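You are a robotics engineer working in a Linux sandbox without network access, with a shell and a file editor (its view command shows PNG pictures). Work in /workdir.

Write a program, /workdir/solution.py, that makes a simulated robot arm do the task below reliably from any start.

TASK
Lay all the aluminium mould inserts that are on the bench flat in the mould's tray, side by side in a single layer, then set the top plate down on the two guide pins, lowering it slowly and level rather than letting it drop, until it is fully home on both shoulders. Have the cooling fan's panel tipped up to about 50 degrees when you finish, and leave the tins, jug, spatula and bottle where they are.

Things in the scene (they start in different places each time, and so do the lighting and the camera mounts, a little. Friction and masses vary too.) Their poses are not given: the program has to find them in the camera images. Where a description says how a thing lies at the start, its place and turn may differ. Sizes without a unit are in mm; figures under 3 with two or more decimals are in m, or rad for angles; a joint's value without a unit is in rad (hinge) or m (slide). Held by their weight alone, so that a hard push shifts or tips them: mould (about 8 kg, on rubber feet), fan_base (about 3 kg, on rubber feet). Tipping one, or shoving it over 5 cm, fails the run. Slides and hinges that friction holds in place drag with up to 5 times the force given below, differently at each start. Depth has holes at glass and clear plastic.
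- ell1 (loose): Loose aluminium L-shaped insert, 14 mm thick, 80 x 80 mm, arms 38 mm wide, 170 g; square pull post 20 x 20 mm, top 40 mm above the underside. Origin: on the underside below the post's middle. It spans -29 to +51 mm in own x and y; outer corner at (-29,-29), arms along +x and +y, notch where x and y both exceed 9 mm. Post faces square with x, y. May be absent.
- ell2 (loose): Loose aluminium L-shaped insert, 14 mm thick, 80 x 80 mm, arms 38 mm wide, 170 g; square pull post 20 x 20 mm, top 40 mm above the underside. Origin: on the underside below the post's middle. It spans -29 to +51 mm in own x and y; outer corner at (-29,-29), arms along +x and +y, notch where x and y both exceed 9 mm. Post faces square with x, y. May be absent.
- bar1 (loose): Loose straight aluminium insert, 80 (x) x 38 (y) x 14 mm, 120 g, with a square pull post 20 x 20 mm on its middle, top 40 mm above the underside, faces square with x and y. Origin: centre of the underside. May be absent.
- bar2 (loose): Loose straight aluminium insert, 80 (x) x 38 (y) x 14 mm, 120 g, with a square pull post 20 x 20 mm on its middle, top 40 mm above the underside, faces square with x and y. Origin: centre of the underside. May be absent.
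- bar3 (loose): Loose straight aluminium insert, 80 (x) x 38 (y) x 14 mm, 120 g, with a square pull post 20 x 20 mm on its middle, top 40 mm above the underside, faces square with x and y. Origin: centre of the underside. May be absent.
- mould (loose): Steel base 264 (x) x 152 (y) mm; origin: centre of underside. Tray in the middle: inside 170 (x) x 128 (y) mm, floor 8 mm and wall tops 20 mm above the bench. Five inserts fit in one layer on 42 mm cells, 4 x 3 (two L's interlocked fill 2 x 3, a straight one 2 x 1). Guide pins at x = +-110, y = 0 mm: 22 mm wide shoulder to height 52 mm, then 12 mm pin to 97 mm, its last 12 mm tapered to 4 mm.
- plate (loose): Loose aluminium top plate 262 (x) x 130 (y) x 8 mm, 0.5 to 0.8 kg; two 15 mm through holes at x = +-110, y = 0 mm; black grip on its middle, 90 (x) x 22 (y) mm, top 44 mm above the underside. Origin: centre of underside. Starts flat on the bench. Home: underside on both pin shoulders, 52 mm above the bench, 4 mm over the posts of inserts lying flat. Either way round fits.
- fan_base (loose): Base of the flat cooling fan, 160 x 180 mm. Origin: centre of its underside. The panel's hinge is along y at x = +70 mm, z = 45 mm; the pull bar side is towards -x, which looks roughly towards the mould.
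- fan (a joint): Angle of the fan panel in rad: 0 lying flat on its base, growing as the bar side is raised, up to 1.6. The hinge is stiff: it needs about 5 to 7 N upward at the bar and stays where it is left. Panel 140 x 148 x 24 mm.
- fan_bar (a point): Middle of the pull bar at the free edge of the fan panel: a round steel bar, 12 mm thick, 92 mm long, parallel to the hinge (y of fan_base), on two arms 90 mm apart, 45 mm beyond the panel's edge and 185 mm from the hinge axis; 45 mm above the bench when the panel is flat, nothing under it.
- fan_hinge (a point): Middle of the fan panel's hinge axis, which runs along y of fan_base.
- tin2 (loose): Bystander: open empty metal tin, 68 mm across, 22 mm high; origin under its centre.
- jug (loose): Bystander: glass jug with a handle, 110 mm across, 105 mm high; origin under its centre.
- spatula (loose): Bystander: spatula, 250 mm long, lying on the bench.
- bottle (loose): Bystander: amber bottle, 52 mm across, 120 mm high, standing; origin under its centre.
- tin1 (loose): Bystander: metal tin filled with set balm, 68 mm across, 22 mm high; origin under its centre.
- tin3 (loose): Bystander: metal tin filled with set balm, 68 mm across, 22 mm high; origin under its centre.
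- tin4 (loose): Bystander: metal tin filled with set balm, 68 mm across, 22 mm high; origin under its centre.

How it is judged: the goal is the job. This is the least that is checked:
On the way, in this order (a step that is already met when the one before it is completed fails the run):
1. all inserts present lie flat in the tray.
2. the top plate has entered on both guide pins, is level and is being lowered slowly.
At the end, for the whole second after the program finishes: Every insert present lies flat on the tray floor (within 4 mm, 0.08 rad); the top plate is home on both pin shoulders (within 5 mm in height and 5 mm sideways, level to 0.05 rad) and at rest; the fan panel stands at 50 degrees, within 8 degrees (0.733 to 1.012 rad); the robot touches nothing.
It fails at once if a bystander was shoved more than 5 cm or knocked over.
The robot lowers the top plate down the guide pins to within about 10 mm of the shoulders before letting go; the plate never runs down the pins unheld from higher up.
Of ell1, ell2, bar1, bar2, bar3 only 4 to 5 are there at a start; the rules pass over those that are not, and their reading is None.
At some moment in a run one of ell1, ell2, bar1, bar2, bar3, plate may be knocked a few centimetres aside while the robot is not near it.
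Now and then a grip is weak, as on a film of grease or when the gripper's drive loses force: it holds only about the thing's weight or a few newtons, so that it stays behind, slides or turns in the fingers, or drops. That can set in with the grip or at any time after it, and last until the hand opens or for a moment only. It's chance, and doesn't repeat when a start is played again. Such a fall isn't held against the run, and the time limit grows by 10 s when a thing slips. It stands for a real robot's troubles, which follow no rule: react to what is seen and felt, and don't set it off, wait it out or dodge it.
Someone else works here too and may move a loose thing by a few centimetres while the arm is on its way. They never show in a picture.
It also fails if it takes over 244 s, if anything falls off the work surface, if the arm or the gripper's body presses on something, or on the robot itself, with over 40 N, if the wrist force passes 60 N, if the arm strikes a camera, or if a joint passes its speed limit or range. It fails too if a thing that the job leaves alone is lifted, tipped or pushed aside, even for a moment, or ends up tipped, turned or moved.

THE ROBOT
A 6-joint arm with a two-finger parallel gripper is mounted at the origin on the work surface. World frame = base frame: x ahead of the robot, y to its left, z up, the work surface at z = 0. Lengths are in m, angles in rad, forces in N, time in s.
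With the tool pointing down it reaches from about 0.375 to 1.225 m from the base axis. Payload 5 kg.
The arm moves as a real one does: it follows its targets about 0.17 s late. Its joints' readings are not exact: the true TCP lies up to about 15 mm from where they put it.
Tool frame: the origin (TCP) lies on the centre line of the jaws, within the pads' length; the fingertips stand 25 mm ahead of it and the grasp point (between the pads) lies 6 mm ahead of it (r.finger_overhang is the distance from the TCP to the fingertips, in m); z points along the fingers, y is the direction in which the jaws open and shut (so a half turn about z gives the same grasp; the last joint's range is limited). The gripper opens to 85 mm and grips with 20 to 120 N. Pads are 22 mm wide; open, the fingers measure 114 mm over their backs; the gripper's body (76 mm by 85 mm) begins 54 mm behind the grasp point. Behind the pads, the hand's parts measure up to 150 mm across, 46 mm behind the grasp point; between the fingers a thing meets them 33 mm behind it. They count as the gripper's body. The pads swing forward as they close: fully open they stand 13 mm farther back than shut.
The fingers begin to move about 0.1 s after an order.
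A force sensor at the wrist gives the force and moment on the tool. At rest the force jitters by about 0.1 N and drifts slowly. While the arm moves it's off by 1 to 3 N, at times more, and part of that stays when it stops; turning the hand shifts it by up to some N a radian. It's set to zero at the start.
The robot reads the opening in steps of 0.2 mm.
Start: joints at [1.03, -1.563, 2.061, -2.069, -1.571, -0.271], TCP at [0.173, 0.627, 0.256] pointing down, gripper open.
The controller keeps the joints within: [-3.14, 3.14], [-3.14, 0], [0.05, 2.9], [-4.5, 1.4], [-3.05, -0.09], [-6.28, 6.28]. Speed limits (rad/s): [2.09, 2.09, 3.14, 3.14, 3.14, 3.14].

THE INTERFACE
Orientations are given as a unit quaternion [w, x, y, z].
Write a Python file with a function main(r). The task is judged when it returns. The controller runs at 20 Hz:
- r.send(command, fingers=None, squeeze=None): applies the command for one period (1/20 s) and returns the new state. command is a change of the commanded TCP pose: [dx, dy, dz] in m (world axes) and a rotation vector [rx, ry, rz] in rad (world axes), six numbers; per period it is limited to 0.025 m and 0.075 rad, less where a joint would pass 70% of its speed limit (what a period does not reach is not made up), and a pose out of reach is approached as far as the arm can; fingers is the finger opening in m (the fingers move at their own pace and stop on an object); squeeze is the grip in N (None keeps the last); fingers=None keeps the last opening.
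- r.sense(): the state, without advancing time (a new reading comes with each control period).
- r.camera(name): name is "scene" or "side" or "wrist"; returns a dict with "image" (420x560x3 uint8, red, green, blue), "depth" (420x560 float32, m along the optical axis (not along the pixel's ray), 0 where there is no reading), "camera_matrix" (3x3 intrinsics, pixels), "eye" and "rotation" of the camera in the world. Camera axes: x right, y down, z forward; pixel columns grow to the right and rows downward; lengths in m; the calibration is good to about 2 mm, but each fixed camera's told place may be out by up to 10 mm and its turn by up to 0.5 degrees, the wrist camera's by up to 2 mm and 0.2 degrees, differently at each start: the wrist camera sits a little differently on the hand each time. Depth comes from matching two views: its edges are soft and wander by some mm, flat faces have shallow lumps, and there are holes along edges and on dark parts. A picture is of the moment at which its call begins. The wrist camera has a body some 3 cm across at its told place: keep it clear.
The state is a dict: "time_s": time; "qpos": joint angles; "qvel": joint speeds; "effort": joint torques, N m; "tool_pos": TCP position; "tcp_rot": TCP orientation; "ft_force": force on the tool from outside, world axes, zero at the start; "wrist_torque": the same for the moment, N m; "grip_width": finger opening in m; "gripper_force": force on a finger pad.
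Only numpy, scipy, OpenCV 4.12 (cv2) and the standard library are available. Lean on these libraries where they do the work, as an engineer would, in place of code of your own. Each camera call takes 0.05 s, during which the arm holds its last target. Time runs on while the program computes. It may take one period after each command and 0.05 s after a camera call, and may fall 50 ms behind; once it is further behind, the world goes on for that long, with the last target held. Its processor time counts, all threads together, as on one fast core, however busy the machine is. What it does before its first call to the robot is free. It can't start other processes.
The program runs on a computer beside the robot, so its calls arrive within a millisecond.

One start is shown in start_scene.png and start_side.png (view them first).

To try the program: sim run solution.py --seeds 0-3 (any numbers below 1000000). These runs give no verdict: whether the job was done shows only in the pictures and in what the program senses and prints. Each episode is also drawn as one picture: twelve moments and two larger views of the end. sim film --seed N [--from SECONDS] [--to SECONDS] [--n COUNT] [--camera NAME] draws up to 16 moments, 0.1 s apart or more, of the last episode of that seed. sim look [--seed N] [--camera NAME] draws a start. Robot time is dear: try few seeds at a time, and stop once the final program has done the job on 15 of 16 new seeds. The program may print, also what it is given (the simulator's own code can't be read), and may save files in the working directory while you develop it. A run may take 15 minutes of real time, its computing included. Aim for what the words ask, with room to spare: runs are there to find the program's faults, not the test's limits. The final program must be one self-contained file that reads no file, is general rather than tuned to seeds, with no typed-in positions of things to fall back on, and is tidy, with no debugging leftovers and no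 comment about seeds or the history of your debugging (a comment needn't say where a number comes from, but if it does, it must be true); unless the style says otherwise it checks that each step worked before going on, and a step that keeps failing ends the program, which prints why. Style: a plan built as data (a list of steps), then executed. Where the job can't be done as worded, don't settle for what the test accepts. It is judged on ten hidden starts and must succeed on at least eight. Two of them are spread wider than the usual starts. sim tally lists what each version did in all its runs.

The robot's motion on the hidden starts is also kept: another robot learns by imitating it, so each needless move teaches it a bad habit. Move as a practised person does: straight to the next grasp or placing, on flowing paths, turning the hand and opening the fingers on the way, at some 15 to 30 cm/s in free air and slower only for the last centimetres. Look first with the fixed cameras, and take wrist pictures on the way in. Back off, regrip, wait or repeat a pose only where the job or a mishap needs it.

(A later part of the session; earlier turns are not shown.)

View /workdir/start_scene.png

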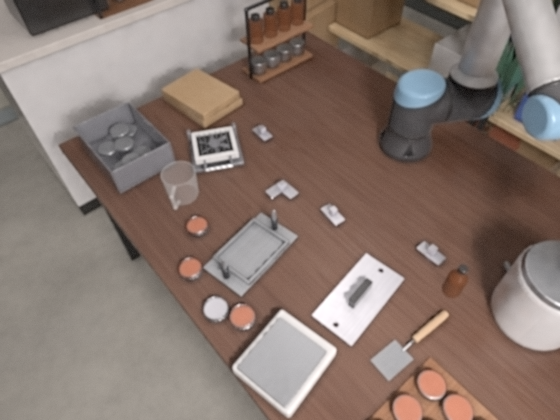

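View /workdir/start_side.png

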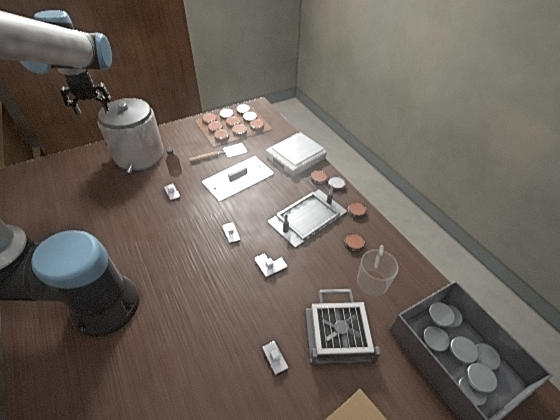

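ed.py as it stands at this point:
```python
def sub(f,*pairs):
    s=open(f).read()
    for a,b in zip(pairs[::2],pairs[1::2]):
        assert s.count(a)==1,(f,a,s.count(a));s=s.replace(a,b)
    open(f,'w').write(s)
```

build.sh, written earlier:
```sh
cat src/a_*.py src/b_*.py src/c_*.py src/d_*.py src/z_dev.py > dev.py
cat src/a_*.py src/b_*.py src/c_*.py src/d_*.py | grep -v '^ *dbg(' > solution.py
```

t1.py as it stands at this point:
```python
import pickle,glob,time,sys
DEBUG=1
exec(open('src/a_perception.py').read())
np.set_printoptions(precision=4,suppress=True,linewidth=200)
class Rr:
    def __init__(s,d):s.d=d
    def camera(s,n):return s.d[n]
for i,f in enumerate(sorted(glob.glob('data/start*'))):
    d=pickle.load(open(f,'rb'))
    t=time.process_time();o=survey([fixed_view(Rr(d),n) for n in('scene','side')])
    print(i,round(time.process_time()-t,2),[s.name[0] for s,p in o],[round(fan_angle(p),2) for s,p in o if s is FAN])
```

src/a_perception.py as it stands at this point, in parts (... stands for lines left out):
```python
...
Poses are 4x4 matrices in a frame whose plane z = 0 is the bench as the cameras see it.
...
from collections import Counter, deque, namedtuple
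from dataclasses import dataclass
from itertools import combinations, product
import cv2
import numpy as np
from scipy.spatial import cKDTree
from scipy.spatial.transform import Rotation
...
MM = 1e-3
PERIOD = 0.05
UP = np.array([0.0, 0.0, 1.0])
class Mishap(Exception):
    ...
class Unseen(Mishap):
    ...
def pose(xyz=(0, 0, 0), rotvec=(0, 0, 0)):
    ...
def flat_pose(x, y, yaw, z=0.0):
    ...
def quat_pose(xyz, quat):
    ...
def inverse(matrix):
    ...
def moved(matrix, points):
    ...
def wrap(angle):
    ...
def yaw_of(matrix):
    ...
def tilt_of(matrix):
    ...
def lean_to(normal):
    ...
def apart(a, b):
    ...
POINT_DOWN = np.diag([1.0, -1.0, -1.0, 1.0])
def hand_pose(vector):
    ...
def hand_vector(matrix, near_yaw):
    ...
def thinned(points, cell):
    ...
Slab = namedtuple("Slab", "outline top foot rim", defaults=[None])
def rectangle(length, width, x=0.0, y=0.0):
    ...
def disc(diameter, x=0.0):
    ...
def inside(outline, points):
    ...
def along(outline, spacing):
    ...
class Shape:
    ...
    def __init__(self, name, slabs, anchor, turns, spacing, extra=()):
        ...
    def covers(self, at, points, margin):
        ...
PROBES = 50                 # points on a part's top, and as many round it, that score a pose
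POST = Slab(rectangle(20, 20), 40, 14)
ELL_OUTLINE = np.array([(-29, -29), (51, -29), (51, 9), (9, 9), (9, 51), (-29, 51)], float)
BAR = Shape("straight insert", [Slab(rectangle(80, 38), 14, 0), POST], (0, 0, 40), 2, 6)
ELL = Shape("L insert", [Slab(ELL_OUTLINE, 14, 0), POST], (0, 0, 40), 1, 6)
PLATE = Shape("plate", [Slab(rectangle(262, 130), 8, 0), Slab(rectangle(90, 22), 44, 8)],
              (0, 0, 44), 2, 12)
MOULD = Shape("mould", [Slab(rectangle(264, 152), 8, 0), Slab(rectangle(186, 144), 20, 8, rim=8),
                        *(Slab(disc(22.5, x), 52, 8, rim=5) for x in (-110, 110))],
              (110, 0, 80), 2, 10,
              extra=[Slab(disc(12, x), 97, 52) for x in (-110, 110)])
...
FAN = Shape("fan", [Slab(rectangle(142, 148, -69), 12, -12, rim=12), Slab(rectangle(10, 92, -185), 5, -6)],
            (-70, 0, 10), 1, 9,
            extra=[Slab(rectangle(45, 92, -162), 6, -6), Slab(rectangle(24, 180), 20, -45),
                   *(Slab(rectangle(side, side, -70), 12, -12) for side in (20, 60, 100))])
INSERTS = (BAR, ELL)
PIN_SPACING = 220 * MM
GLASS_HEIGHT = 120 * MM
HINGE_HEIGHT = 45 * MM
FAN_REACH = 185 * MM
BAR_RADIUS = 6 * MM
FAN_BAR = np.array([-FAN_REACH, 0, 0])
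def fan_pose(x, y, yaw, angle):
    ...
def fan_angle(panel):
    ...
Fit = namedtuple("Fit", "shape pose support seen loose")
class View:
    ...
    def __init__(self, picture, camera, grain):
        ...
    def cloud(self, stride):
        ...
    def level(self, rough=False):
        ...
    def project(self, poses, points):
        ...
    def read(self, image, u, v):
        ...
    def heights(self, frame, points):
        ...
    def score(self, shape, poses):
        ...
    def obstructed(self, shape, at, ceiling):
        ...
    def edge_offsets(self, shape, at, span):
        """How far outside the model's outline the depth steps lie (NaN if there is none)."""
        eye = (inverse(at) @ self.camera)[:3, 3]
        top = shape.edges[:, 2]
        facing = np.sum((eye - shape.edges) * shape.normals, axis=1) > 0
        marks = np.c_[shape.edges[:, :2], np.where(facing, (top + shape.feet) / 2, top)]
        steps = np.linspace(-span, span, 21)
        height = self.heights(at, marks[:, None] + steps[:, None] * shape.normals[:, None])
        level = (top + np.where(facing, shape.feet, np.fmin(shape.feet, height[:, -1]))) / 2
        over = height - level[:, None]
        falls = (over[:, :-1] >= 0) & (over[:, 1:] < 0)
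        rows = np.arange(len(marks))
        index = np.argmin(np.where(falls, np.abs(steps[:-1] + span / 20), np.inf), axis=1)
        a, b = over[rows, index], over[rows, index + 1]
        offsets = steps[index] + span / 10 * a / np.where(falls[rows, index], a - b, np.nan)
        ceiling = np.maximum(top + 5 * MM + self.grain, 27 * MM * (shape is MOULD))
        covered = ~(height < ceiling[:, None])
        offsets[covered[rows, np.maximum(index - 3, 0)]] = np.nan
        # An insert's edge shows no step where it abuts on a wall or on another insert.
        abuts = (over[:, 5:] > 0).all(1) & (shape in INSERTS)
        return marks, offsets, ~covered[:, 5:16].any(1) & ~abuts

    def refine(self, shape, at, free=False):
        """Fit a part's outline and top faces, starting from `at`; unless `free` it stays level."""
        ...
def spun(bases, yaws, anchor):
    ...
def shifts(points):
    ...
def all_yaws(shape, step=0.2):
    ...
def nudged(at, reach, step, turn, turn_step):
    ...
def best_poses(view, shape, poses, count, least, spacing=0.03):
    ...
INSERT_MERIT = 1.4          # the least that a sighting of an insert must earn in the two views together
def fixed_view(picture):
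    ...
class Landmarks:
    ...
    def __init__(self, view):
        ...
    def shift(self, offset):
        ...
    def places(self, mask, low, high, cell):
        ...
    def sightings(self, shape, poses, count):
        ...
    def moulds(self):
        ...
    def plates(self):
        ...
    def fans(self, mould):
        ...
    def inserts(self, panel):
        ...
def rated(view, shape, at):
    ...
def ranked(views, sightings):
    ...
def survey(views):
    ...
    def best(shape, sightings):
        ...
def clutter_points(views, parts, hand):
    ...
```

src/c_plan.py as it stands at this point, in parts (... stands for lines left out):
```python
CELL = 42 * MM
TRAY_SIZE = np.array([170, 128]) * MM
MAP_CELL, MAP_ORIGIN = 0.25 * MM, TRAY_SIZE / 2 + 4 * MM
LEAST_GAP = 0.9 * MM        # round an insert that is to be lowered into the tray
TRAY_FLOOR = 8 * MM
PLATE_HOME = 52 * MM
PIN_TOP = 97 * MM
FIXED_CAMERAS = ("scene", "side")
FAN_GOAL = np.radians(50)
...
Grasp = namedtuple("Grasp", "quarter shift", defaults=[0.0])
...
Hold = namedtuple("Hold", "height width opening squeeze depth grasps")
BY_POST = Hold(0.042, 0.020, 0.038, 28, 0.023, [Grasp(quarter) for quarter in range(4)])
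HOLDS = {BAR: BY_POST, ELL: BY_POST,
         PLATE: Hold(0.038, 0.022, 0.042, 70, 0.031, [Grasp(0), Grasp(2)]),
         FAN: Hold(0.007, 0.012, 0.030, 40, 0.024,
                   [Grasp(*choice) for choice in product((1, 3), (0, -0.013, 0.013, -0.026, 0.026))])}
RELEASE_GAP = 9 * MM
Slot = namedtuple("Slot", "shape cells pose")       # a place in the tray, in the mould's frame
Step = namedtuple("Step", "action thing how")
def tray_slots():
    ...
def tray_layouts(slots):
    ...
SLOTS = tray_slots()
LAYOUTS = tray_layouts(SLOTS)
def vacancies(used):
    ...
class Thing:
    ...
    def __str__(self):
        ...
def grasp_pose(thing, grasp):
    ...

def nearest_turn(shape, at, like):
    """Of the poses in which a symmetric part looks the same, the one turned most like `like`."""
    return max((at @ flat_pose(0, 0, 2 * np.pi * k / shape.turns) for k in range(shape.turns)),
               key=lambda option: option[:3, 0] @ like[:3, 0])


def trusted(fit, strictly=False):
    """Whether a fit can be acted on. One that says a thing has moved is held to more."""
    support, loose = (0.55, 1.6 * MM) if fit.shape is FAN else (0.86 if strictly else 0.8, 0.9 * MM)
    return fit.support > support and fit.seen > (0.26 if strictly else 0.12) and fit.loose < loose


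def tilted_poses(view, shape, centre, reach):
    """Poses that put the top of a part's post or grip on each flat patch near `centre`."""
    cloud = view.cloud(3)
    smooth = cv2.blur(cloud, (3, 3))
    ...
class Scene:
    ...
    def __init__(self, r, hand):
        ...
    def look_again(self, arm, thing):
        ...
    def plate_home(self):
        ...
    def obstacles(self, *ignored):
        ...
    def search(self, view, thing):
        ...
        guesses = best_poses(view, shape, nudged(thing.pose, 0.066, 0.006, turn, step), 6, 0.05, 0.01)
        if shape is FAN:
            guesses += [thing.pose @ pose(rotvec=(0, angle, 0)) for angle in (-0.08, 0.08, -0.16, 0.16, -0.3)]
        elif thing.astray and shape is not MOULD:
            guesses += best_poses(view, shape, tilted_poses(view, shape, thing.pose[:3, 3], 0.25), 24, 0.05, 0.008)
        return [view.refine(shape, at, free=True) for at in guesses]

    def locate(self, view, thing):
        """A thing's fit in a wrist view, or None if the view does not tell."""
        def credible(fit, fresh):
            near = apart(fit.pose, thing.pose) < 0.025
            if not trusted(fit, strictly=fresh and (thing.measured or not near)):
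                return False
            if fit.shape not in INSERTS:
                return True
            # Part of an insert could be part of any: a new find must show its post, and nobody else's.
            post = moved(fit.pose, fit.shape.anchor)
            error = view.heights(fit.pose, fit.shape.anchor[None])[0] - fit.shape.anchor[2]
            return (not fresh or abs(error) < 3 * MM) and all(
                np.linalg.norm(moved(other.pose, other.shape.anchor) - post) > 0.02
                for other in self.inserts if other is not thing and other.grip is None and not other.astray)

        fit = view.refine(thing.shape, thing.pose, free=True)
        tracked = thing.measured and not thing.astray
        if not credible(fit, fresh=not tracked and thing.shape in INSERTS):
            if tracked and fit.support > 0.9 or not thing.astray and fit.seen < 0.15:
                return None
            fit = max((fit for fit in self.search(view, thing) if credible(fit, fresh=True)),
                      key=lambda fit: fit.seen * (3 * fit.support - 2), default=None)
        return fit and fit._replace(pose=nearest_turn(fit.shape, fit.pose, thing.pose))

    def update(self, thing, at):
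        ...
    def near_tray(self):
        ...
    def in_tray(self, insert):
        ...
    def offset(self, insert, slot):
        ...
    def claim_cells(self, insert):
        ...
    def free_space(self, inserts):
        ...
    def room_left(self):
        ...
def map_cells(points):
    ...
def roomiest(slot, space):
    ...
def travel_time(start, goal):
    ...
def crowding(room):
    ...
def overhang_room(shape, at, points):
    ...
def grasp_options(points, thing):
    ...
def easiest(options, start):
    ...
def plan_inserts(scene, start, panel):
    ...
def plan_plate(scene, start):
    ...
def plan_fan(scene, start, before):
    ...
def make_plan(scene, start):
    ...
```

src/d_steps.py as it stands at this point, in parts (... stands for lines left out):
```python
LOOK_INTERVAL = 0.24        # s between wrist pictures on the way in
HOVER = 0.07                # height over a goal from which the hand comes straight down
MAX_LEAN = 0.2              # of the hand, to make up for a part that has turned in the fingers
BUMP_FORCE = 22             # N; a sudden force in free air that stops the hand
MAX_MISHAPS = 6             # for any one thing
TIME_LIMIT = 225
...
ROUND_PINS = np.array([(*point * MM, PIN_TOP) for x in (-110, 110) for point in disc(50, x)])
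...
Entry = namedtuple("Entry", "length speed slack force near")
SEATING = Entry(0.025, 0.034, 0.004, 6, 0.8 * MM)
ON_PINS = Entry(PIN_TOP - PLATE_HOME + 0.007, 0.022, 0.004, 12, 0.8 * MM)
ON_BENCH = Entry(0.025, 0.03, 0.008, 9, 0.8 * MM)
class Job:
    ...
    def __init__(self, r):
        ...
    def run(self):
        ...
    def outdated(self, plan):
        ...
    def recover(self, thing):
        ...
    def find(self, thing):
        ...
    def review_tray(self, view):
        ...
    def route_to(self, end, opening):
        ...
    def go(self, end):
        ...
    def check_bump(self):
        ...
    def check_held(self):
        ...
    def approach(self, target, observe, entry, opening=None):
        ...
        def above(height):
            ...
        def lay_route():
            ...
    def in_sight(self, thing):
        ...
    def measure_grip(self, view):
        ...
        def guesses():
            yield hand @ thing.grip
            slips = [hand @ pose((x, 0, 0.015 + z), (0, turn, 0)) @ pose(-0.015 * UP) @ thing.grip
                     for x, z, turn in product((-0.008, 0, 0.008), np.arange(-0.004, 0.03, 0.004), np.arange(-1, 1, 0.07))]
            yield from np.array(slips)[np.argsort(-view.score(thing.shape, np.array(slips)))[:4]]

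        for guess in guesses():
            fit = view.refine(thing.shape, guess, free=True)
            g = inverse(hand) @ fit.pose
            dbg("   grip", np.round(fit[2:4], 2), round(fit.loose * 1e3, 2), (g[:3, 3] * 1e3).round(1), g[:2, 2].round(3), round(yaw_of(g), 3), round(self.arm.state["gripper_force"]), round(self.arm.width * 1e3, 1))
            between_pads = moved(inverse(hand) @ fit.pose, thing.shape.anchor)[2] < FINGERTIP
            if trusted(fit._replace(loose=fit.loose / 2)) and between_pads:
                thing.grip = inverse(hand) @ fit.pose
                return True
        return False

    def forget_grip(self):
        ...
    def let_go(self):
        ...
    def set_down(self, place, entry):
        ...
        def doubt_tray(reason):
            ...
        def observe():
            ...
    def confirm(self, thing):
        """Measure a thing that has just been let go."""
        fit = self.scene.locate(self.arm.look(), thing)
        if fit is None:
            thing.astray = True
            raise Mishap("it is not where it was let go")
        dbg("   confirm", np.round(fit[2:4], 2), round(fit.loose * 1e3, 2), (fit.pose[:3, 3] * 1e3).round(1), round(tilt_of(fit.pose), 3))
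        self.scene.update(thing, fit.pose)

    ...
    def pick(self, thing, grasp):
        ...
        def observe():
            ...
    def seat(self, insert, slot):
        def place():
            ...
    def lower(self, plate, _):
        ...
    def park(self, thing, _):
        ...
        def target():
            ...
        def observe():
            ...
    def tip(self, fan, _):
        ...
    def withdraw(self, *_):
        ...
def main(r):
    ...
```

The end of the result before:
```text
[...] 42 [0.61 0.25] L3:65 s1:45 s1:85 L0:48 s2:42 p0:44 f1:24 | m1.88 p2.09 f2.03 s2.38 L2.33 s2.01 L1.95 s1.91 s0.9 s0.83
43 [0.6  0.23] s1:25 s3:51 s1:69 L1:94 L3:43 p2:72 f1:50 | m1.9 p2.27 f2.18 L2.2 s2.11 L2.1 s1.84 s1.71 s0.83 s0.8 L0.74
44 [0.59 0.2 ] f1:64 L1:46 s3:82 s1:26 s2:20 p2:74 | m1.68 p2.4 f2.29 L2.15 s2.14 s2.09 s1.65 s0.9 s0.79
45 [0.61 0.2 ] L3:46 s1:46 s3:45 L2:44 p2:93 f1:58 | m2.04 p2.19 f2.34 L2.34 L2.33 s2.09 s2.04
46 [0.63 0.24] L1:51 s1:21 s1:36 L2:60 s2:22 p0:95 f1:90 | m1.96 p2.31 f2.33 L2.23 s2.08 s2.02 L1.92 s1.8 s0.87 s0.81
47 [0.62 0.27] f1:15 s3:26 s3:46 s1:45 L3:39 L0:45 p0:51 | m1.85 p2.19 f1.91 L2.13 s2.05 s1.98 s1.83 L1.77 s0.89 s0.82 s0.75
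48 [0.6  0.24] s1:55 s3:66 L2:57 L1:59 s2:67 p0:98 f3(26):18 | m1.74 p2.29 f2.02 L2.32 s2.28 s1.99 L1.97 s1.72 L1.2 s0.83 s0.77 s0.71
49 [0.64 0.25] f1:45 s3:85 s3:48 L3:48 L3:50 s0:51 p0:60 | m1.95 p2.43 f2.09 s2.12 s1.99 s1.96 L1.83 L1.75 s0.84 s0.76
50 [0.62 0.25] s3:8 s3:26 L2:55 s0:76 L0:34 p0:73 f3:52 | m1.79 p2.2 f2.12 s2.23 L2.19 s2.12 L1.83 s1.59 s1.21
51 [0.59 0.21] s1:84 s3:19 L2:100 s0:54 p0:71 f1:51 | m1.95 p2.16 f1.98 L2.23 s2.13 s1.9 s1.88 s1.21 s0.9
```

```bash
cd /workdir && sim run dev.py --seeds 120-123 2>&1 | tail -60
```

```text
seed 120: ran (43.65 s, 0.85 s of it while the program computed)
  peaks (forces smoothed over 0.04 s; joint_speed as a share of its limit): {'wrist_N': 11.85, 'joint_speed': 0.42}
  printed:
    runs/24057_17536
    8.15 ! fan 10.7 49.9 [0.3 0.7] force 10.3
    41.45 ! home [-0.   0.   0.3] 0.0
    end 42.4
seed 121: ran (52.02 s, 0.82 s of it while the program computed)
  peaks (forces smoothed over 0.04 s; joint_speed as a share of its limit): {'wrist_N': 14.27, 'joint_speed': 0.43}; upsets: ['ell1 was moved 15 mm at 9.7 s']
  printed:
    runs/24057_17538
    15.42 ! seated L insert 1.2
    44.67 ! home [ 0.2 -0.1  0.2] 0.0
    49.82 ! fan 8.4 50.0 [0.3 1.5] force 13.0
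    end 50.7
seed 122: ran (47.16 s, 0.91 s of it while the program computed)
  peaks (forces smoothed over 0.04 s; joint_speed as a share of its limit): {'wrist_N': 14.91, 'joint_speed': 0.41}; upsets: ['mould was moved 25 mm at 5.8 s', 'plate knocked at 41.5 s']
  printed:
    runs/24057_17539
    24.1 s, seat straight insert: it slipped out of the fingers
    24.52 ! find straight insert None (([ 326.8, -297.3,    0.1]), (0.0), ([1.  , 0.93]))
    40.01 ! home [-0.5  0.2 -0. ] 0.0
    44.96 ! fan 10.7 49.9 [1.2 0.5] force 13.8
    end 45.9
seed 123: ran (56.57 s, 1.07 s of it while the program computed)
  peaks (forces smoothed over 0.04 s; joint_speed as a share of its limit): {'wrist_N': 15.41, 'joint_speed': 0.37}; upsets: ['ell1 was moved 18 mm at 3.3 s', 'bar3 knocked at 48.2 s']
  printed:
    runs/24057_17541
    9.08 ! fan 5.7 50.0 [1.9 1. ] force 12.4
    44.0 s, seat straight insert: it is not where it was let go
    44.42 ! find straight insert None None
    45.81 ! find straight insert 0.17 (([ 633.9, -108.2,    8.4]), (0.0), ([1.  , 0.89]))
    54.37 ! home [ 0.2 -0.1  0.3] 0.0
    end 55.3
seed 120 drawn, picture: /workdir/pics/film_74_120.png
seed 121 drawn, picture: /workdir/pics/film_74_121.png
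seed 122 drawn, picture: /workdir/pics/film_74_122.png
seed 123 drawn, picture: /workdir/pics/film_74_123.png
4 run
```

View /workdir/pics/film_74_123.png

```bash
cd /workdir && awk '$1>36 && $1<50' runs/24057_17541.log | grep -v '   fan' | cut -c1-200
```

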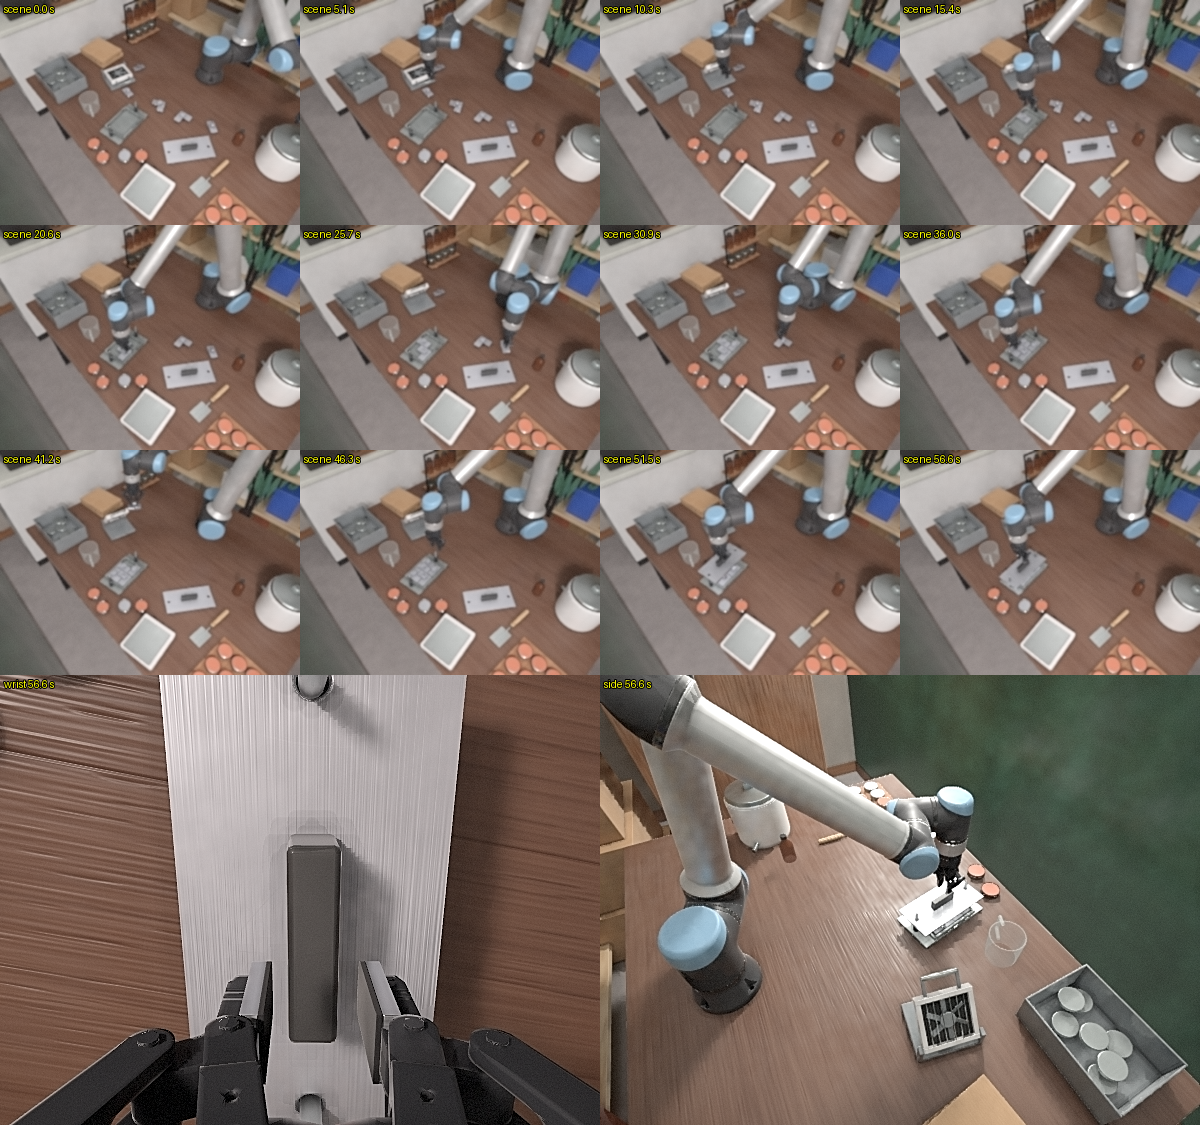

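```text
37.77    seen None [ 461. -293.  225.]
38.02    seen None [ 410. -328.  229.]
38.27    seen None [ 367. -357.  199.]
38.52    seen (([ 310.3, -385.9,    0.2]), (2.853), (0.001)) [ 335. -378.  149.]
38.77    seen (([ 310.2, -385.3,    0.2]), (2.862), (0.002)) [ 316. -388.  101.]
39.02    seen (([ 310. , -384.9,    0.2]), (2.859), (0.007)) [ 311. -386.   73.]
39.77 step seat straight insert 
41.88    grip [1.  0.5] 0.5 [ 0.1  0.1 42.2] [-0.001 -0.   ] -1.57 29 19.4
41.88    mould (([691.7, -75.6,   0.7]), (0.1816), ([ 535., -193.,  207.]))
42.12    grip [1.   0.54] 0.48 [ 0.1  0.  42.2] [ 0.003 -0.   ] -1.572 29 19.4
42.12    mould (([691.7, -75.7,   0.5]), (0.1789), ([ 581., -153.,  187.]))
42.38    grip [1.   0.57] 0.44 [ 0.2  0.1 42.2] [ 0.006 -0.002] -1.571 29 19.4
42.38    mould (([691.1, -75.8,   0.3]), (0.1822), ([ 620., -120.,  163.]))
42.62    grip [1.   0.63] 0.44 [ 0.2  0.1 42.2] [ 0.003 -0.002] -1.569 29 19.4
42.62    mould (([691. , -75.4,   0.4]), (0.1833), ([ 632., -109.,  127.]))
42.88    grip [1.   0.63] 0.44 [ 0.1  0.1 42.2] [ 0.007 -0.003] -1.57 29 19.4
42.88    mould (([690.5, -75. ,   0.3]), (0.1883), ([ 633., -108.,   90.]))
44.42    mould (([689.9, -75. ,   0.3]), (0.1842), ([ 632., -108.,   50.]))
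44.42 ! find straight insert None None
45.81    mould (([691.3, -75.6,   0.4]), (0.1823), ([ 594., -115.,  170.]))
45.81 ! find straight insert 0.17 (([ 633.9, -108.2,    8.4]), (0.0), ([1.  , 0.89]))
45.81 step pick plate Grasp(quarter=2, shift=0.0)
47.17    seen (([544.4, 298.6,   0.1]), (2.554), (0.001)) [564. 138. 132.]
47.42    seen (([544.3, 298.2,   0. ]), (2.556), (0.002)) [557. 202. 123.]
47.67    seen (([544.7, 297.8,   0.1]), (2.555), (0.0)) [549. 262. 112.]
47.92    seen (([545.2, 297.2,   0.1]), (2.553), (0.001)) [545. 294.  90.]
49.07 step lower plate
```

```bash
cd /workdir && cat rp.py; cat > t11.py <<'E'
from rp import *
import dev
from dev import *
V=load('24057_17541')
print(type(V), len(V)); print([type(x) for x in V[0]] if not isinstance(V,dict) else V.keys())
E
python t11.py; grep -h confirm runs/24057*.log
```

```text
import pickle,glob,time,sys
import dev
from dev import *
np.set_printoptions(precision=2,suppress=True,linewidth=200)
class Rr:
    t=0
    def __init__(s,P):s.P=P
    def camera(s,n):return next(p for m,st,p in s.P if m==n)
    def sense(s):return s.P[0][1]
def rd(f):
    o=[];f=open(f,'rb')
    while True:
        try:x=pickle.load(f)
        except Exception:return o
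        o+=x if isinstance(x,list) else [x]
def load(name):
    P=sum([rd(f) for f in sorted(glob.glob('runs/'+name+'.p[0-9]*'))],[])
    r=Rr(P);dev._R[0]=r;j=Job(r);V=[]
    for n,st,p in P[3:]:
        if n=='wrist':
            j.arm.state=st;j.arm.sent=hand_vector(quat_pose(st['tool_pos'],st['tcp_rot']),j.arm.sent[5]);V.append((st,j.arm.levelled(p),p))
    return j,V
<class 'tuple'> 2
8.15    confirm [0.68 0.74] 0.38 [ 462.5 -457.3   45.9] 0.864
14.40    confirm [1.   0.72] 0.48 [584.7  71.8   8.5] 0.013
20.95    confirm [1.  0.7] 0.3 [637.6  75.6   8.4] 0.009
27.20    confirm [1.   0.69] 0.52 [555.8  12.6   8.4] 0.011
33.00    confirm [1.   0.71] 0.3 [650.6   9.1   8.4] 0.008
41.45    confirm [1.   0.42] 0.49 [602.   48.7  52.3] 0.001
8.27    confirm [1.   0.74] 0.48 [641.8 -54.1   8.3] 0.013
15.42    confirm [0.98 0.7 ] 0.29 [714.5 -58.9   8.3] 0.005
21.82    confirm [1.   0.72] 0.49 [ 647.4 -137.3    8.2] 0.004
28.62    confirm [1.  0.7] 0.3 [ 740.3 -120.9    8.3] 0.005
35.77    confirm [1.   0.59] 0.65 [644.6 -95.8   8.3] 0.005
44.67    confirm [1.   0.45] 0.49 [686.  -92.7  52.2] 0.001
49.82    confirm [0.64 0.75] 0.42 [ 460.6 -503.6   46. ] 0.864
8.37    confirm [1.   0.73] 0.31 [665.5 -27.6   8.2] 0.003
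14.02    confirm [1.   0.74] 0.5 [715.1 -46.3   8.3] 0.013
20.12    confirm [1.   0.74] 0.5 [ 724.9 -112.2    8.2] 0.007
30.51    confirm [1.   0.57] 0.49 [756.3 -53.3   8.2] 0.007
40.01    confirm [1.   0.45] 0.49 [690.1 -63.4  52. ] 0.001
44.96    confirm [0.66 0.73] 0.39 [ 437.  -472.7   45.5] 0.867
9.08    confirm [0.56 0.84] 0.48 [ 469.4 -467.3   46.1] 0.864
14.58    confirm [1.   0.69] 0.48 [ 672.8 -100.1    8.4] 0.008
21.18    confirm [1.  0.7] 0.3 [715.  -38.6   8.4] 0.004
28.82    confirm [1.   0.72] 0.48 [641.8 -42.3   8.5] 0.001
35.67    confirm [1.   0.64] 0.31 [748.  -97.4   8.3] 0.003
54.37    confirm [1.   0.44] 0.49 [691.1 -75.6  52.3] 0.001
Traceback (most recent call last):
  File "/workdir/t11.py", line 5, in <module>
    print(type(V), len(V)); print([type(x) for x in V[0]] if not isinstance(V,dict) else V.keys())
                                                    ~^^^
TypeError: 'Job' object is not iterable
```

```bash
cd /workdir && grep -h -B0 confirm runs/*.log | awk '$NF>0.7' | cut -c1-60 | tail -40; cat > t11.py <<'E'
from rp import *
j,V=load('24057_17541')
ims=[]
for st,v,p in V:
    if 43.5<st['time_s']<44.6:
        for yaw in (0.183,):
            at=flat_pose(.6339,-.1082,yaw+np.pi/2,.0084)
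            for a in (at,at@flat_pose(0,0,np.pi/2)):
                f=v.refine(BAR,a,free=True);print(st['time_s'],f[2:],f.pose[:3,3]*1e3,tilt_of(f.pose))
        d=np.nan_to_num(v.cloud(1)[...,2]);
        ims.append(np.hstack([cv2.resize(p['image'][...,::-1],(560,420)),cv2.applyColorMap(np.uint8(np.clip(d/.06,0,1)*255),cv2.COLORMAP_JET)]))
cv2.imwrite('pics/h.png',np.vstack(ims))
E
python t11.py
```

View /workdir/pics/h.png

```text
22.07 ! unconfirmed ['straight insert']
27.92 ! unconfirmed ['L insert', 'straight insert']
39.41 ! unconfirmed ['L insert', 'straight insert']
44.46    confirm [0.64 0.68] 0.41 [ 471.  -467.    45.5] 0.8
32.98 ! unconfirmed ['straight insert', 'straight insert', '
41.28 ! unconfirmed ['straight insert', 'L insert', 'straigh
46.63    confirm [0.7  0.68] 0.36 [ 501.5 -488.3   45.5] 0.8
49.47    confirm [0.61 0.7 ] 0.39 [ 479.9 -437.3   45.6] 0.8
58.86    confirm [0.52 0.74] 0.47 [ 556.  -440.8   45.8] 0.8
9.11    confirm [0.57 0.77] 0.43 [ 456.  -462.7   46.1] 0.86
52.59    confirm [0.51 0.79] 0.42 [ 520.1 -490.4   46.1] 0.8
49.46    confirm [0.56 0.74] 0.4 [ 603.8 -324.3   46.1] 0.86
46.09    confirm [0.64 0.77] 0.39 [ 508.7 -423.    45.4] 0.8
45.19    confirm [0.65 0.74] 0.39 [ 486.3 -472.5   45.3] 0.8
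61.13    confirm [0.62 0.71] 0.39 [ 466.3 -484.7   45.8] 0.8
45.13    confirm [0.59 0.69] 0.42 [ 526.1 -373.2   45.1] 0.8
44.09    confirm [0.6  0.76] 0.42 [ 481.4 -401.3   45.9] 0.8
8.15    confirm [0.68 0.74] 0.38 [ 462.5 -457.3   45.9] 0.86
49.82    confirm [0.64 0.75] 0.42 [ 460.6 -503.6   46. ] 0.8
44.96    confirm [0.66 0.73] 0.39 [ 437.  -472.7   45.5] 0.8
9.08    confirm [0.56 0.84] 0.48 [ 469.4 -467.3   46.1] 0.86
43.975 (np.float64(1.0), np.float64(0.42592592592592593), np.float64(0.000990506600026277)) [ 632.71 -107.69    8.45] 0.004718396130582749
43.975 (np.float64(0.5517241379310345), np.float64(0.3888888888888889), np.float64(0.0015401308740576613)) [ 632.34 -107.78    8.4 ] 0.015798630008030345
44.375 (np.float64(1.0), np.float64(0.3888888888888889), np.float64(0.001138290724200859)) [ 632.69 -107.6     8.53] 0.007444594280376106
44.375 (np.float64(0.5333333333333333), np.float64(0.4444444444444444), np.float64(0.0015376611048959605)) [ 633.03 -107.7     7.98] 0.010524039272970942
```

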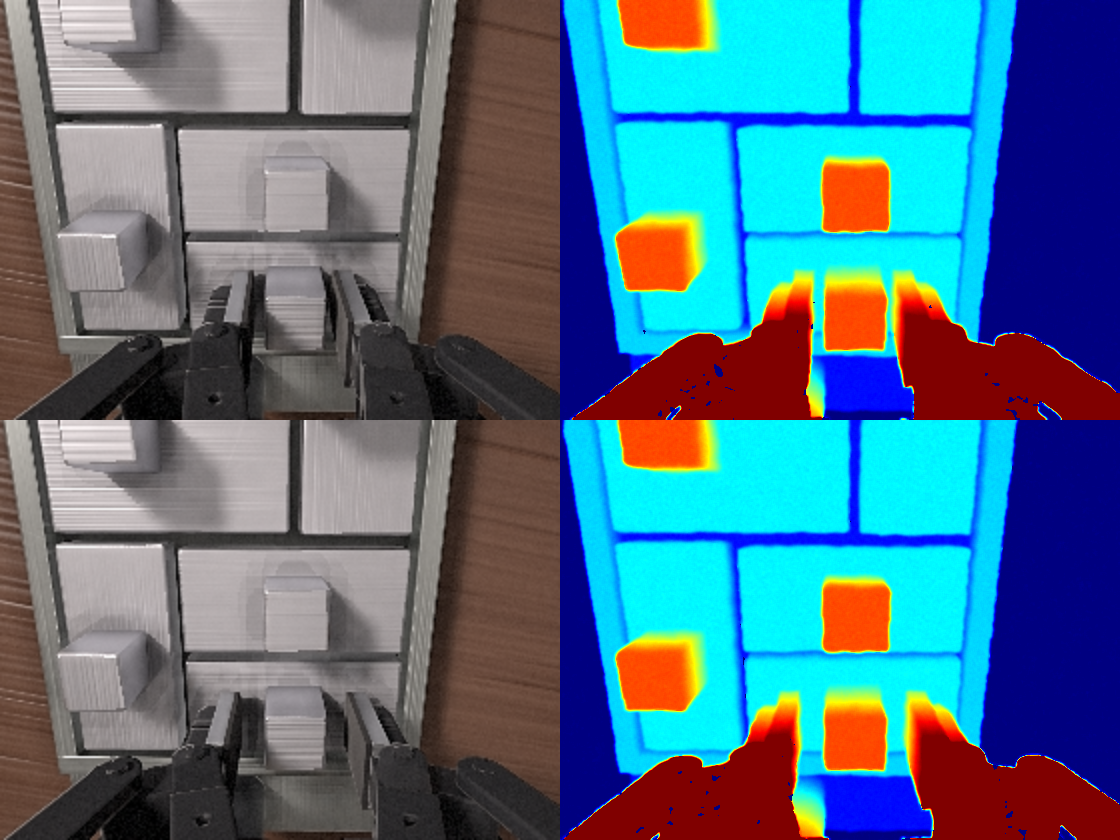

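```bash
cd /workdir && cat > t11.py <<'E'
from rp import *
ims=[]
for name,t,hx,hy in (('24057_17541',9.08,469.4,-467.3),('24057_17539',44.96,437,-472.7)):
  j,V=load(name)
  for st,v,p in V:
    if abs(st['time_s']-t)<.12:
        at=fan_pose(hx*MM,hy*MM,yaw_of(j.scene.fan.pose),.864)
        for _ in range(3):f=v.refine(FAN,at,free=True);at=f.pose
        print(f[2:])
        marks,off,vis=v.edge_offsets(FAN,at,5*MM)
        print(np.c_[FAN.edges*1e3,off*1e3,vis].round(1)[vis&~(abs(off)<1.5e-3)])
        dep=FAN.faces[:,2]-v.heights(at,FAN.faces);print((dep*1e3).round())
        im=cv2.resize(p['image'][...,::-1],(560,420))
        u,w,_=v.project(at,marks)
        for a,b,o,s in zip(u,w,off,vis):cv2.circle(im,(int(a),int(b)),2,(255,0,0) if not s else (0,255,0) if abs(o)<1.5e-3 else (0,0,255),-1)
        u,w,_=v.project(at,FAN.faces)
        for a,b,o in zip(u,w,dep):
            if o>5e-3:cv2.circle(im,(int(a),int(b)),2,(0,255,255),-1)
        d=np.nan_to_num(v.cloud(1)[...,2]);
        ims.append(np.hstack([im,cv2.applyColorMap(np.uint8(np.clip(d/.2,0,1)*255),cv2.COLORMAP_JET)]))
cv2.imwrite('pics/h.png',np.vstack(ims))
E
python t11.py
```

View /workdir/pics/h.png

```text
(np.float64(0.5729166666666666), np.float64(0.8421052631578947), np.float64(0.0004786857162271793))
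[[ -37.9  -74.    12.     3.7    1. ]
 [ -29.1  -74.    12.     nan    1. ]
 [ -20.2  -74.    12.     nan    1. ]
 [ -11.3  -74.    12.     nan    1. ]
 [  -2.4  -74.    12.     nan    1. ]
 [   2.   -69.4   12.     3.9    1. ]
 [   2.   -60.1   12.     nan    1. ]
 [   2.   -50.9   12.     4.5    1. ]
 [   2.   -41.6   12.     nan    1. ]
 [   2.   -32.4   12.     nan    1. ]
 [   2.   -23.1   12.     nan    1. ]
 [   2.   -13.9   12.     nan    1. ]
 [   2.    -4.6   12.     nan    1. ]
 [   2.     4.6   12.     nan    1. ]
 [   2.    13.9   12.     nan    1. ]
 [   2.    23.1   12.     nan    1. ]
 [   2.    32.4   12.     4.2    1. ]
 [   2.    41.6   12.     nan    1. ]
 [   2.    50.9   12.     nan    1. ]
 [   2.    60.1   12.     nan    1. ]
 [   2.    69.4   12.     nan    1. ]
 [  -2.4   74.    12.     nan    1. ]
 [ -11.3   74.    12.     nan    1. ]
 [ -20.2   74.    12.     nan    1. ]
 [ -29.1   74.    12.     nan    1. ]
 [ -37.9   74.    12.     nan    1. ]
 [ -46.8   74.    12.     nan    1. ]
 [-140.    41.6   12.     nan    1. ]
 [-180.   -44.     5.     nan    1. ]
 [-180.   -40.     5.     nan    1. ]
 [-180.   -36.     5.     nan    1. ]
 [-180.   -28.     5.    -3.1    1. ]
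 [-180.   -24.     5.    -3.     1. ]
 [-180.   -20.     5.    -2.4    1. ]
 [-180.    -4.     5.    -1.7    1. ]
 [-180.     0.     5.    -1.6    1. ]
 [-180.    24.     5.    -1.5    1. ]
 [-180.    44.     5.     nan    1. ]
 [-182.5   46.     5.     2.5    1. ]]
[-32. -31. -14.   1.   0.   0.   0.   0.   0.  -0.  -0.  -0.   0.   0.  -0.   1.   0.  -0.   0.  -0.  -0.  -0.  -0.   0.  -0.  -1.  -0.   1.  -1.  -0.   0.  -0.  -0.  -0.   0.   0.   0.   0.  -0.
   0.  -0.   0.   0.   0.   0.   0.   0.   0.   0.   0.   0.   0.   0.   0.   0.   0.   1.   1.   0.   0.   0.   0. -29. -32.  -0.  -1.  -0.  nan  -0.  -0.  -0.  -0.  -0.   0.  -0.  -0.  -0.  -0.
  -0.  -0.  -0.  -1.  -0.  -0.  -0.]
(np.float64(0.6590909090909091), np.float64(0.7719298245614035), np.float64(0.00041590890890118255))
[[ -37.9  -74.    12.     nan    1. ]
 [ -29.1  -74.    12.     nan    1. ]
 [  -2.4  -74.    12.     nan    1. ]
 [   2.   -69.4   12.     1.7    1. ]
 [   2.   -60.1   12.     4.     1. ]
 [   2.   -50.9   12.     nan    1. ]
 [   2.   -41.6   12.     3.     1. ]
 [   2.   -23.1   12.     4.2    1. ]
 [   2.   -13.9   12.     3.1    1. ]
 [   2.    -4.6   12.     4.4    1. ]
 [   2.     4.6   12.     2.6    1. ]
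 [   2.    13.9   12.     3.4    1. ]
 [   2.    23.1   12.     4.3    1. ]
 [   2.    32.4   12.     3.     1. ]
 [   2.    50.9   12.     3.4    1. ]
 [   2.    60.1   12.     1.9    1. ]
 [   2.    69.4   12.     4.9    1. ]
 [  -2.4   74.    12.     nan    1. ]
 [ -11.3   74.    12.     nan    1. ]
 [ -20.2   74.    12.     nan    1. ]
 [ -29.1   74.    12.     nan    1. ]
 [-140.   -41.6   12.     nan    1. ]
 [-182.5  -46.     5.     1.9    1. ]
 [-180.   -44.     5.     nan    1. ]
 [-180.   -40.     5.    -1.6    1. ]
 [-180.    -8.     5.    -1.6    1. ]
 [-180.     8.     5.    -1.5    1. ]
 [-180.    12.     5.    -1.6    1. ]
 [-180.    36.     5.     nan    1. ]
 [-180.    40.     5.     nan    1. ]]
[  0.   0.   0.  -0.  -0.   0.   0.   0.   0.  -0.  -0.  -0.  -0.  -0.  -0.   0.  -0.  -1.  -1.   0.   1.  -0.   0.  -0.  -0.   0.  -0.  -0.  -0.  -0.   1.  -0.   1.  -0.  -0.  -0.  -0.  -0.  -0.
 -42. -43. -43. -42. -41. -39. -37. -35. -45. -45. -42. -34.  nan -27.   0.   1.   0.   0.   1.   1.   0.   0.   0.   0.   0.  -0.  -0.  -0.  -0.  -0.  -0.  -0.  -0.  -0.  -0.  -0.  -0.  -0.   0.
  -0.  -0.  -0.   0.  -0.  -0.   0.]
```

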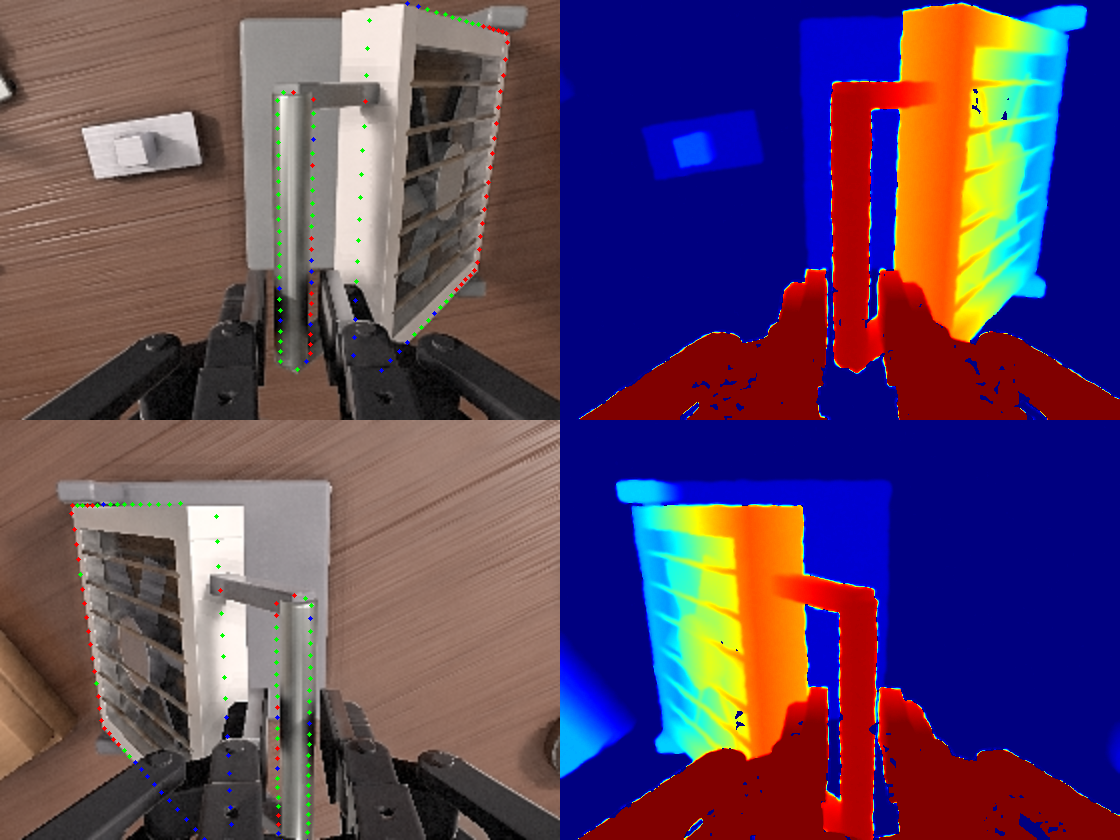

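```bash
cd /workdir && python - <<'E'
from ed import sub
sub('src/a_perception.py','''        abuts = (over[:, 5:] > 0).all(1) & (shape in INSERTS)
        return marks, offsets, ~covered[:, 5:16].any(1) & ~abuts
''','''        abuts = (over[:, 5:] > 0).all(1) & (shape in INSERTS)
        # Nor does the hinge end of a raised panel, which has the fan's base behind it.
        at_hinge = (shape.edges[:, 0] > -0.05) & (shape is FAN and fan_angle(at) > 0.5)
        return marks, offsets, ~(covered[:, 5:16].any(1) | abuts | at_hinge)
''')
sub('src/c_plan.py','''def trusted(fit, strictly=False):
    """Whether a fit can be acted on. One that says a thing has moved is held to more."""
    support, loose = (0.55, 1.6 * MM) if fit.shape is FAN else (0.86 if strictly else 0.8, 0.9 * MM)
    return fit.support > support and fit.seen > (0.26 if strictly else 0.12) and fit.loose < loose
''','''def trusted(fit, strictly=False, expected=False):
    """Whether a fit can be acted on.

    One that says a thing has moved is held to more, one that is `expected` from a grip to less.
    """
    support = 0.55 if fit.shape is FAN else 0.86 if strictly else 0.8
    loose = (1.8 if expected or fit.shape is FAN else 0.9) * MM
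    return fit.support > support and fit.seen > (0.26 if strictly else 0.12) and fit.loose < loose
''','''    def locate(self, view, thing):
''','''    def locate(self, view, thing, expected=False):
''','''            if not trusted(fit, strictly=fresh and (thing.measured or not near)):''','''            if not trusted(fit, fresh and (thing.measured or not near), expected and not fresh):''')
sub('src/d_steps.py','trusted(fit._replace(loose=fit.loose / 2)) and','trusted(fit, expected=True) and',
'fit = self.scene.locate(self.arm.look(), thing)\n        if fit is None:\n            thing.astray','fit = self.scene.locate(self.arm.look(), thing, expected=True)\n        if fit is None:\n            thing.astray',
'''            g = inverse(hand) @ fit.pose
            dbg("   grip", np.round(fit[2:4], 2), round(fit.loose * 1e3, 2), (g[:3, 3] * 1e3).round(1), g[:2, 2].round(3), round(yaw_of(g), 3), round(self.arm.state["gripper_force"]), round(self.arm.width * 1e3, 1))
            between_pads = moved(inverse(hand) @ fit.pose, thing.shape.anchor)[2] < FINGERTIP
            if trusted(fit, expected=True) and between_pads:
                thing.grip = inverse(hand) @ fit.pose
''','''            grip = inverse(hand) @ fit.pose
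            dbg("   grip", np.round(fit[2:4], 2), round(fit.loose * 1e3, 2), (grip[:3, 3] * 1e3).round(1), grip[:2, 2].round(3), round(yaw_of(grip), 3), round(self.arm.state["gripper_force"]), round(self.arm.width * 1e3, 1))
            if trusted(fit, expected=True) and moved(grip, thing.shape.anchor)[2] < FINGERTIP:
                thing.grip = grip
''')
E
sh build.sh; python t11.py | grep float64; sim run dev.py --seeds 100-103 2>&1 | tail -60
```

```text
(np.float64(0.7941176470588235), np.float64(0.5964912280701754), np.float64(0.0004786857162271793))
(np.float64(0.85), np.float64(0.5263157894736842), np.float64(0.00041590890890118255))
seed 100: ran (54.05 s, 0.95 s of it while the program computed)
  peaks (forces smoothed over 0.04 s; joint_speed as a share of its limit): {'wrist_N': 12.8, 'joint_speed': 0.48}; upsets: ['plate knocked at 7.1 s']
  printed:
    runs/24232_11954
    8.29 ! fan 5.9 50.3 [-0.4  2.2] force 12.0
    18.5 s, seat straight insert: it slipped out of the fingers
    18.94 ! find straight insert None (([288.9, 317. ,   0.2]), (0.0), ([1.  , 0.93]))
    24.20 ! contact 0.9 [-2.6  0.1 12.7]
    43.00 ! contact 0.9 [-1.2 -0.4 12. ]
    51.50 ! contact 1.0 [-4.4  2.5 13.7]
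    51.85 ! home [0.4 0.1 0.6] 0.0
    end 52.8
seed 101: ran (43.6 s, 0.85 s of it while the program computed)
  peaks (forces smoothed over 0.04 s; joint_speed as a share of its limit): {'wrist_N': 11.68, 'joint_speed': 0.41}; upsets: ['ell2 knocked at 29.3 s']
  printed:
    runs/24231_11953
    36.65 ! home [-0.1  0.1  0.2] 0.0
    41.40 ! fan 4.0 49.9 [0.3 0.9] force 11.7
    end 42.3
seed 102: ran (42.75 s, 0.8 s of it while the program computed)
  peaks (forces smoothed over 0.04 s; joint_speed as a share of its limit): {'wrist_N': 13.7, 'joint_speed': 0.41}; upsets: ['ell1 was moved 26 mm at 4.8 s', 'bar2 knocked at 9.7 s']
  printed:
    runs/24232_11956
    12.80 ! shifted straight insert [ 2.8  3.1 -0.1]
    36.10 ! home [ 0.3 -0.1  0.1] 0.0
    40.55 ! fan 11.7 49.9 [0.2 1.2] force 11.8
    end 41.5
seed 103: ran (43.67 s, 0.77 s of it while the program computed)
  peaks (forces smoothed over 0.04 s; joint_speed as a share of its limit): {'wrist_N': 11.33, 'joint_speed': 0.44}; upsets: ['ell1 was moved 18 mm at 2.3 s', 'bar2 knocked at 29.3 s']
  printed:
    runs/24232_11959
    36.27 ! home [ 0.3 -0.1  0.1] 0.0
    41.47 ! fan 8.4 49.9 [0.8 0.2] force 11.4
    end 42.4
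seed 100 drawn, picture: /workdir/pics/film_78_100.png
seed 101 drawn, picture: /workdir/pics/film_78_101.png
seed 102 drawn, picture: /workdir/pics/film_78_102.png
seed 103 drawn, picture: /workdir/pics/film_78_103.png
4 run
```

```bash
cd /workdir && (cat dev.py; echo "KINDS=('fan',);RANGE=(0.02,0.045)"; cat src/y_drop.py) > inj_a.py
(cat dev.py; cat <<'E'
_low=Job.lower;_n=[0]
def _l(s,p,h):
    if not _n[0]:
        _n[0]=1;sh=pose((.018,-.02,0))
        for t in [s.scene.mould]+s.scene.inserts:t.pose=sh@t.pose
        dbg('!','INJECT mould belief')
    _low(s,p,h)
Job.lower=_l
E
) > inj_b.py
(cat dev.py; cat <<'E'
_mg=Job.measure_grip;_seen=set()
def _m(s,v):
    ok=_mg(s,v);t=s.held
    if t.shape not in _seen and t.shape is not BAR:
        _seen.add(t.shape);t.astray=True;raise Mishap('INJECT turned')
    return ok
Job.measure_grip=_m
E
) > inj_c.py
(cat dev.py; cat <<'E'
_sd=Job.set_down;_seen=set();_ob=View.obstructed
def _s(s,place,entry):
    t=s.held
    if t.shape not in _seen:
        _seen.add(t.shape);View.obstructed=lambda *a:False
        dbg('!','INJECT blocked',t)
        d=np.sign(place()[1,3]+1e-6)*.008
        try:return _sd(s,lambda:pose((0,d,0))@place(),entry)
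        finally:View.obstructed=_ob
    return _sd(s,place,entry)
Job.set_down=_s
E
) > inj_d.py
(sim run inj_a.py --seeds 112 > a.out 2>&1 &  sim run inj_b.py --seeds 113 > b.out 2>&1 & sim run inj_c.py --seeds 114 > c.out 2>&1 & sim run inj_d.py --seeds 115 > d.out 2>&1 & wait); cat a.out b.out c.out d.out
```

```text
seed 112: ran (42.53 s, 0.78 s of it while the program computed)
  peaks (forces smoothed over 0.04 s; joint_speed as a share of its limit): {'wrist_N': 11.95, 'joint_speed': 0.43}
  printed:
    runs/24353_30374
    20.73 ! seated straight insert 1.4
    35.48 ! home [-0.2  0.   0.2] 0.0
    40.33 ! fan 8.1 50.1 [1.2 1.2] force 12.3
    end 41.2
seed 112 drawn, picture: /workdir/pics/film_82_112.png
1 run
seed 113: ran (63.59 s, 0.94 s of it while the program computed)
  peaks (forces smoothed over 0.04 s; joint_speed as a share of its limit): {'wrist_N': 21.58, 'joint_speed': 0.46}
  printed:
    runs/24352_30375
    8.66 ! fan 0.9 50.3 [2.3 0.9] force 14.7
    44.31 ! INJECT mould belief
    47.06 ! contact 44.5 [-4.2  1.4 19.5]
    47.2 s, lower plate: it is held up 45 mm above its place
    51.11 ! find mould None None
    53.41 ! find mould 0.17 (([670.2,  38.5,   0.2]), (0.0), ([0.97, 0.68]))
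    61.39 ! home [0.2 0.  0.3] 0.0
    end 62.3
seed 113 drawn, picture: /workdir/pics/film_80_113.png
1 run
seed 114: ran (58.4 s, 1.3 s of it while the program computed)
  peaks (forces smoothed over 0.04 s; joint_speed as a share of its limit): {'wrist_N': 22.15, 'joint_speed': 0.48}; upsets: ['bar1 knocked at 7.7 s']
  printed:
    runs/24352_30372
    6.1 s, seat L insert: INJECT turned
    11.8 s, seat L insert: it slipped out of the fingers
    12.24 ! find L insert None (([589.4, 361.2,   0.1]), (0.0), ([1.  , 0.92]))
    23.70 ! contact 2.2 [-3.1  1.3 20.9]
    24.05 ! seated straight insert 1.2
    41.6 s, lower plate: INJECT turned
    51.90 ! home [-0.3  0.1  0.1] 0.0
    56.20 ! fan 10.6 49.9 [0.8 0.8] force 11.9
    end 57.1
seed 114 drawn, picture: /workdir/pics/film_81_114.png
1 run
seed 115: ran (28.3 s, 2.05 s of it while the program computed)
  peaks (forces smoothed over 0.04 s; joint_speed as a share of its limit): {'wrist_N': 46.2, 'joint_speed': 0.44}
  printed:
    runs/24353_30371
    8.35 ! fan 9.7 50.1 [-0.3  1.9] force 12.0
    11.20 ! INJECT blocked straight insert
    14.05 ! contact 11.7 [-0.4  1.8 10.7]
    14.2 s, seat straight insert: it is held up 11 mm above its place
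    14.25 ! find mould None (([599.2,  -2.7,   0.3]), (0.0), ([0.98, 0.3 ]))
    16.66 ! seated straight insert 1.3
    19.26 ! INJECT blocked L insert
    21.86 ! contact 11.8 [-4.5  3.4 36.1]
    22.0 s, seat L insert: it is held up 12 mm above its place
    22.06 ! find mould None (([599.2,  -2.8,   0.4]), (0.0), ([1.  , 0.38]))
    22.22 ! find straight insert None None
    24.78 ! find straight insert 0.17 None
    26.18 ! find straight insert 0.3 None
    Stopped: the straight insert is not to be found the right way up
    end 26.5
seed 115 drawn, picture: /workdir/pics/film_79_115.png
1 run
```

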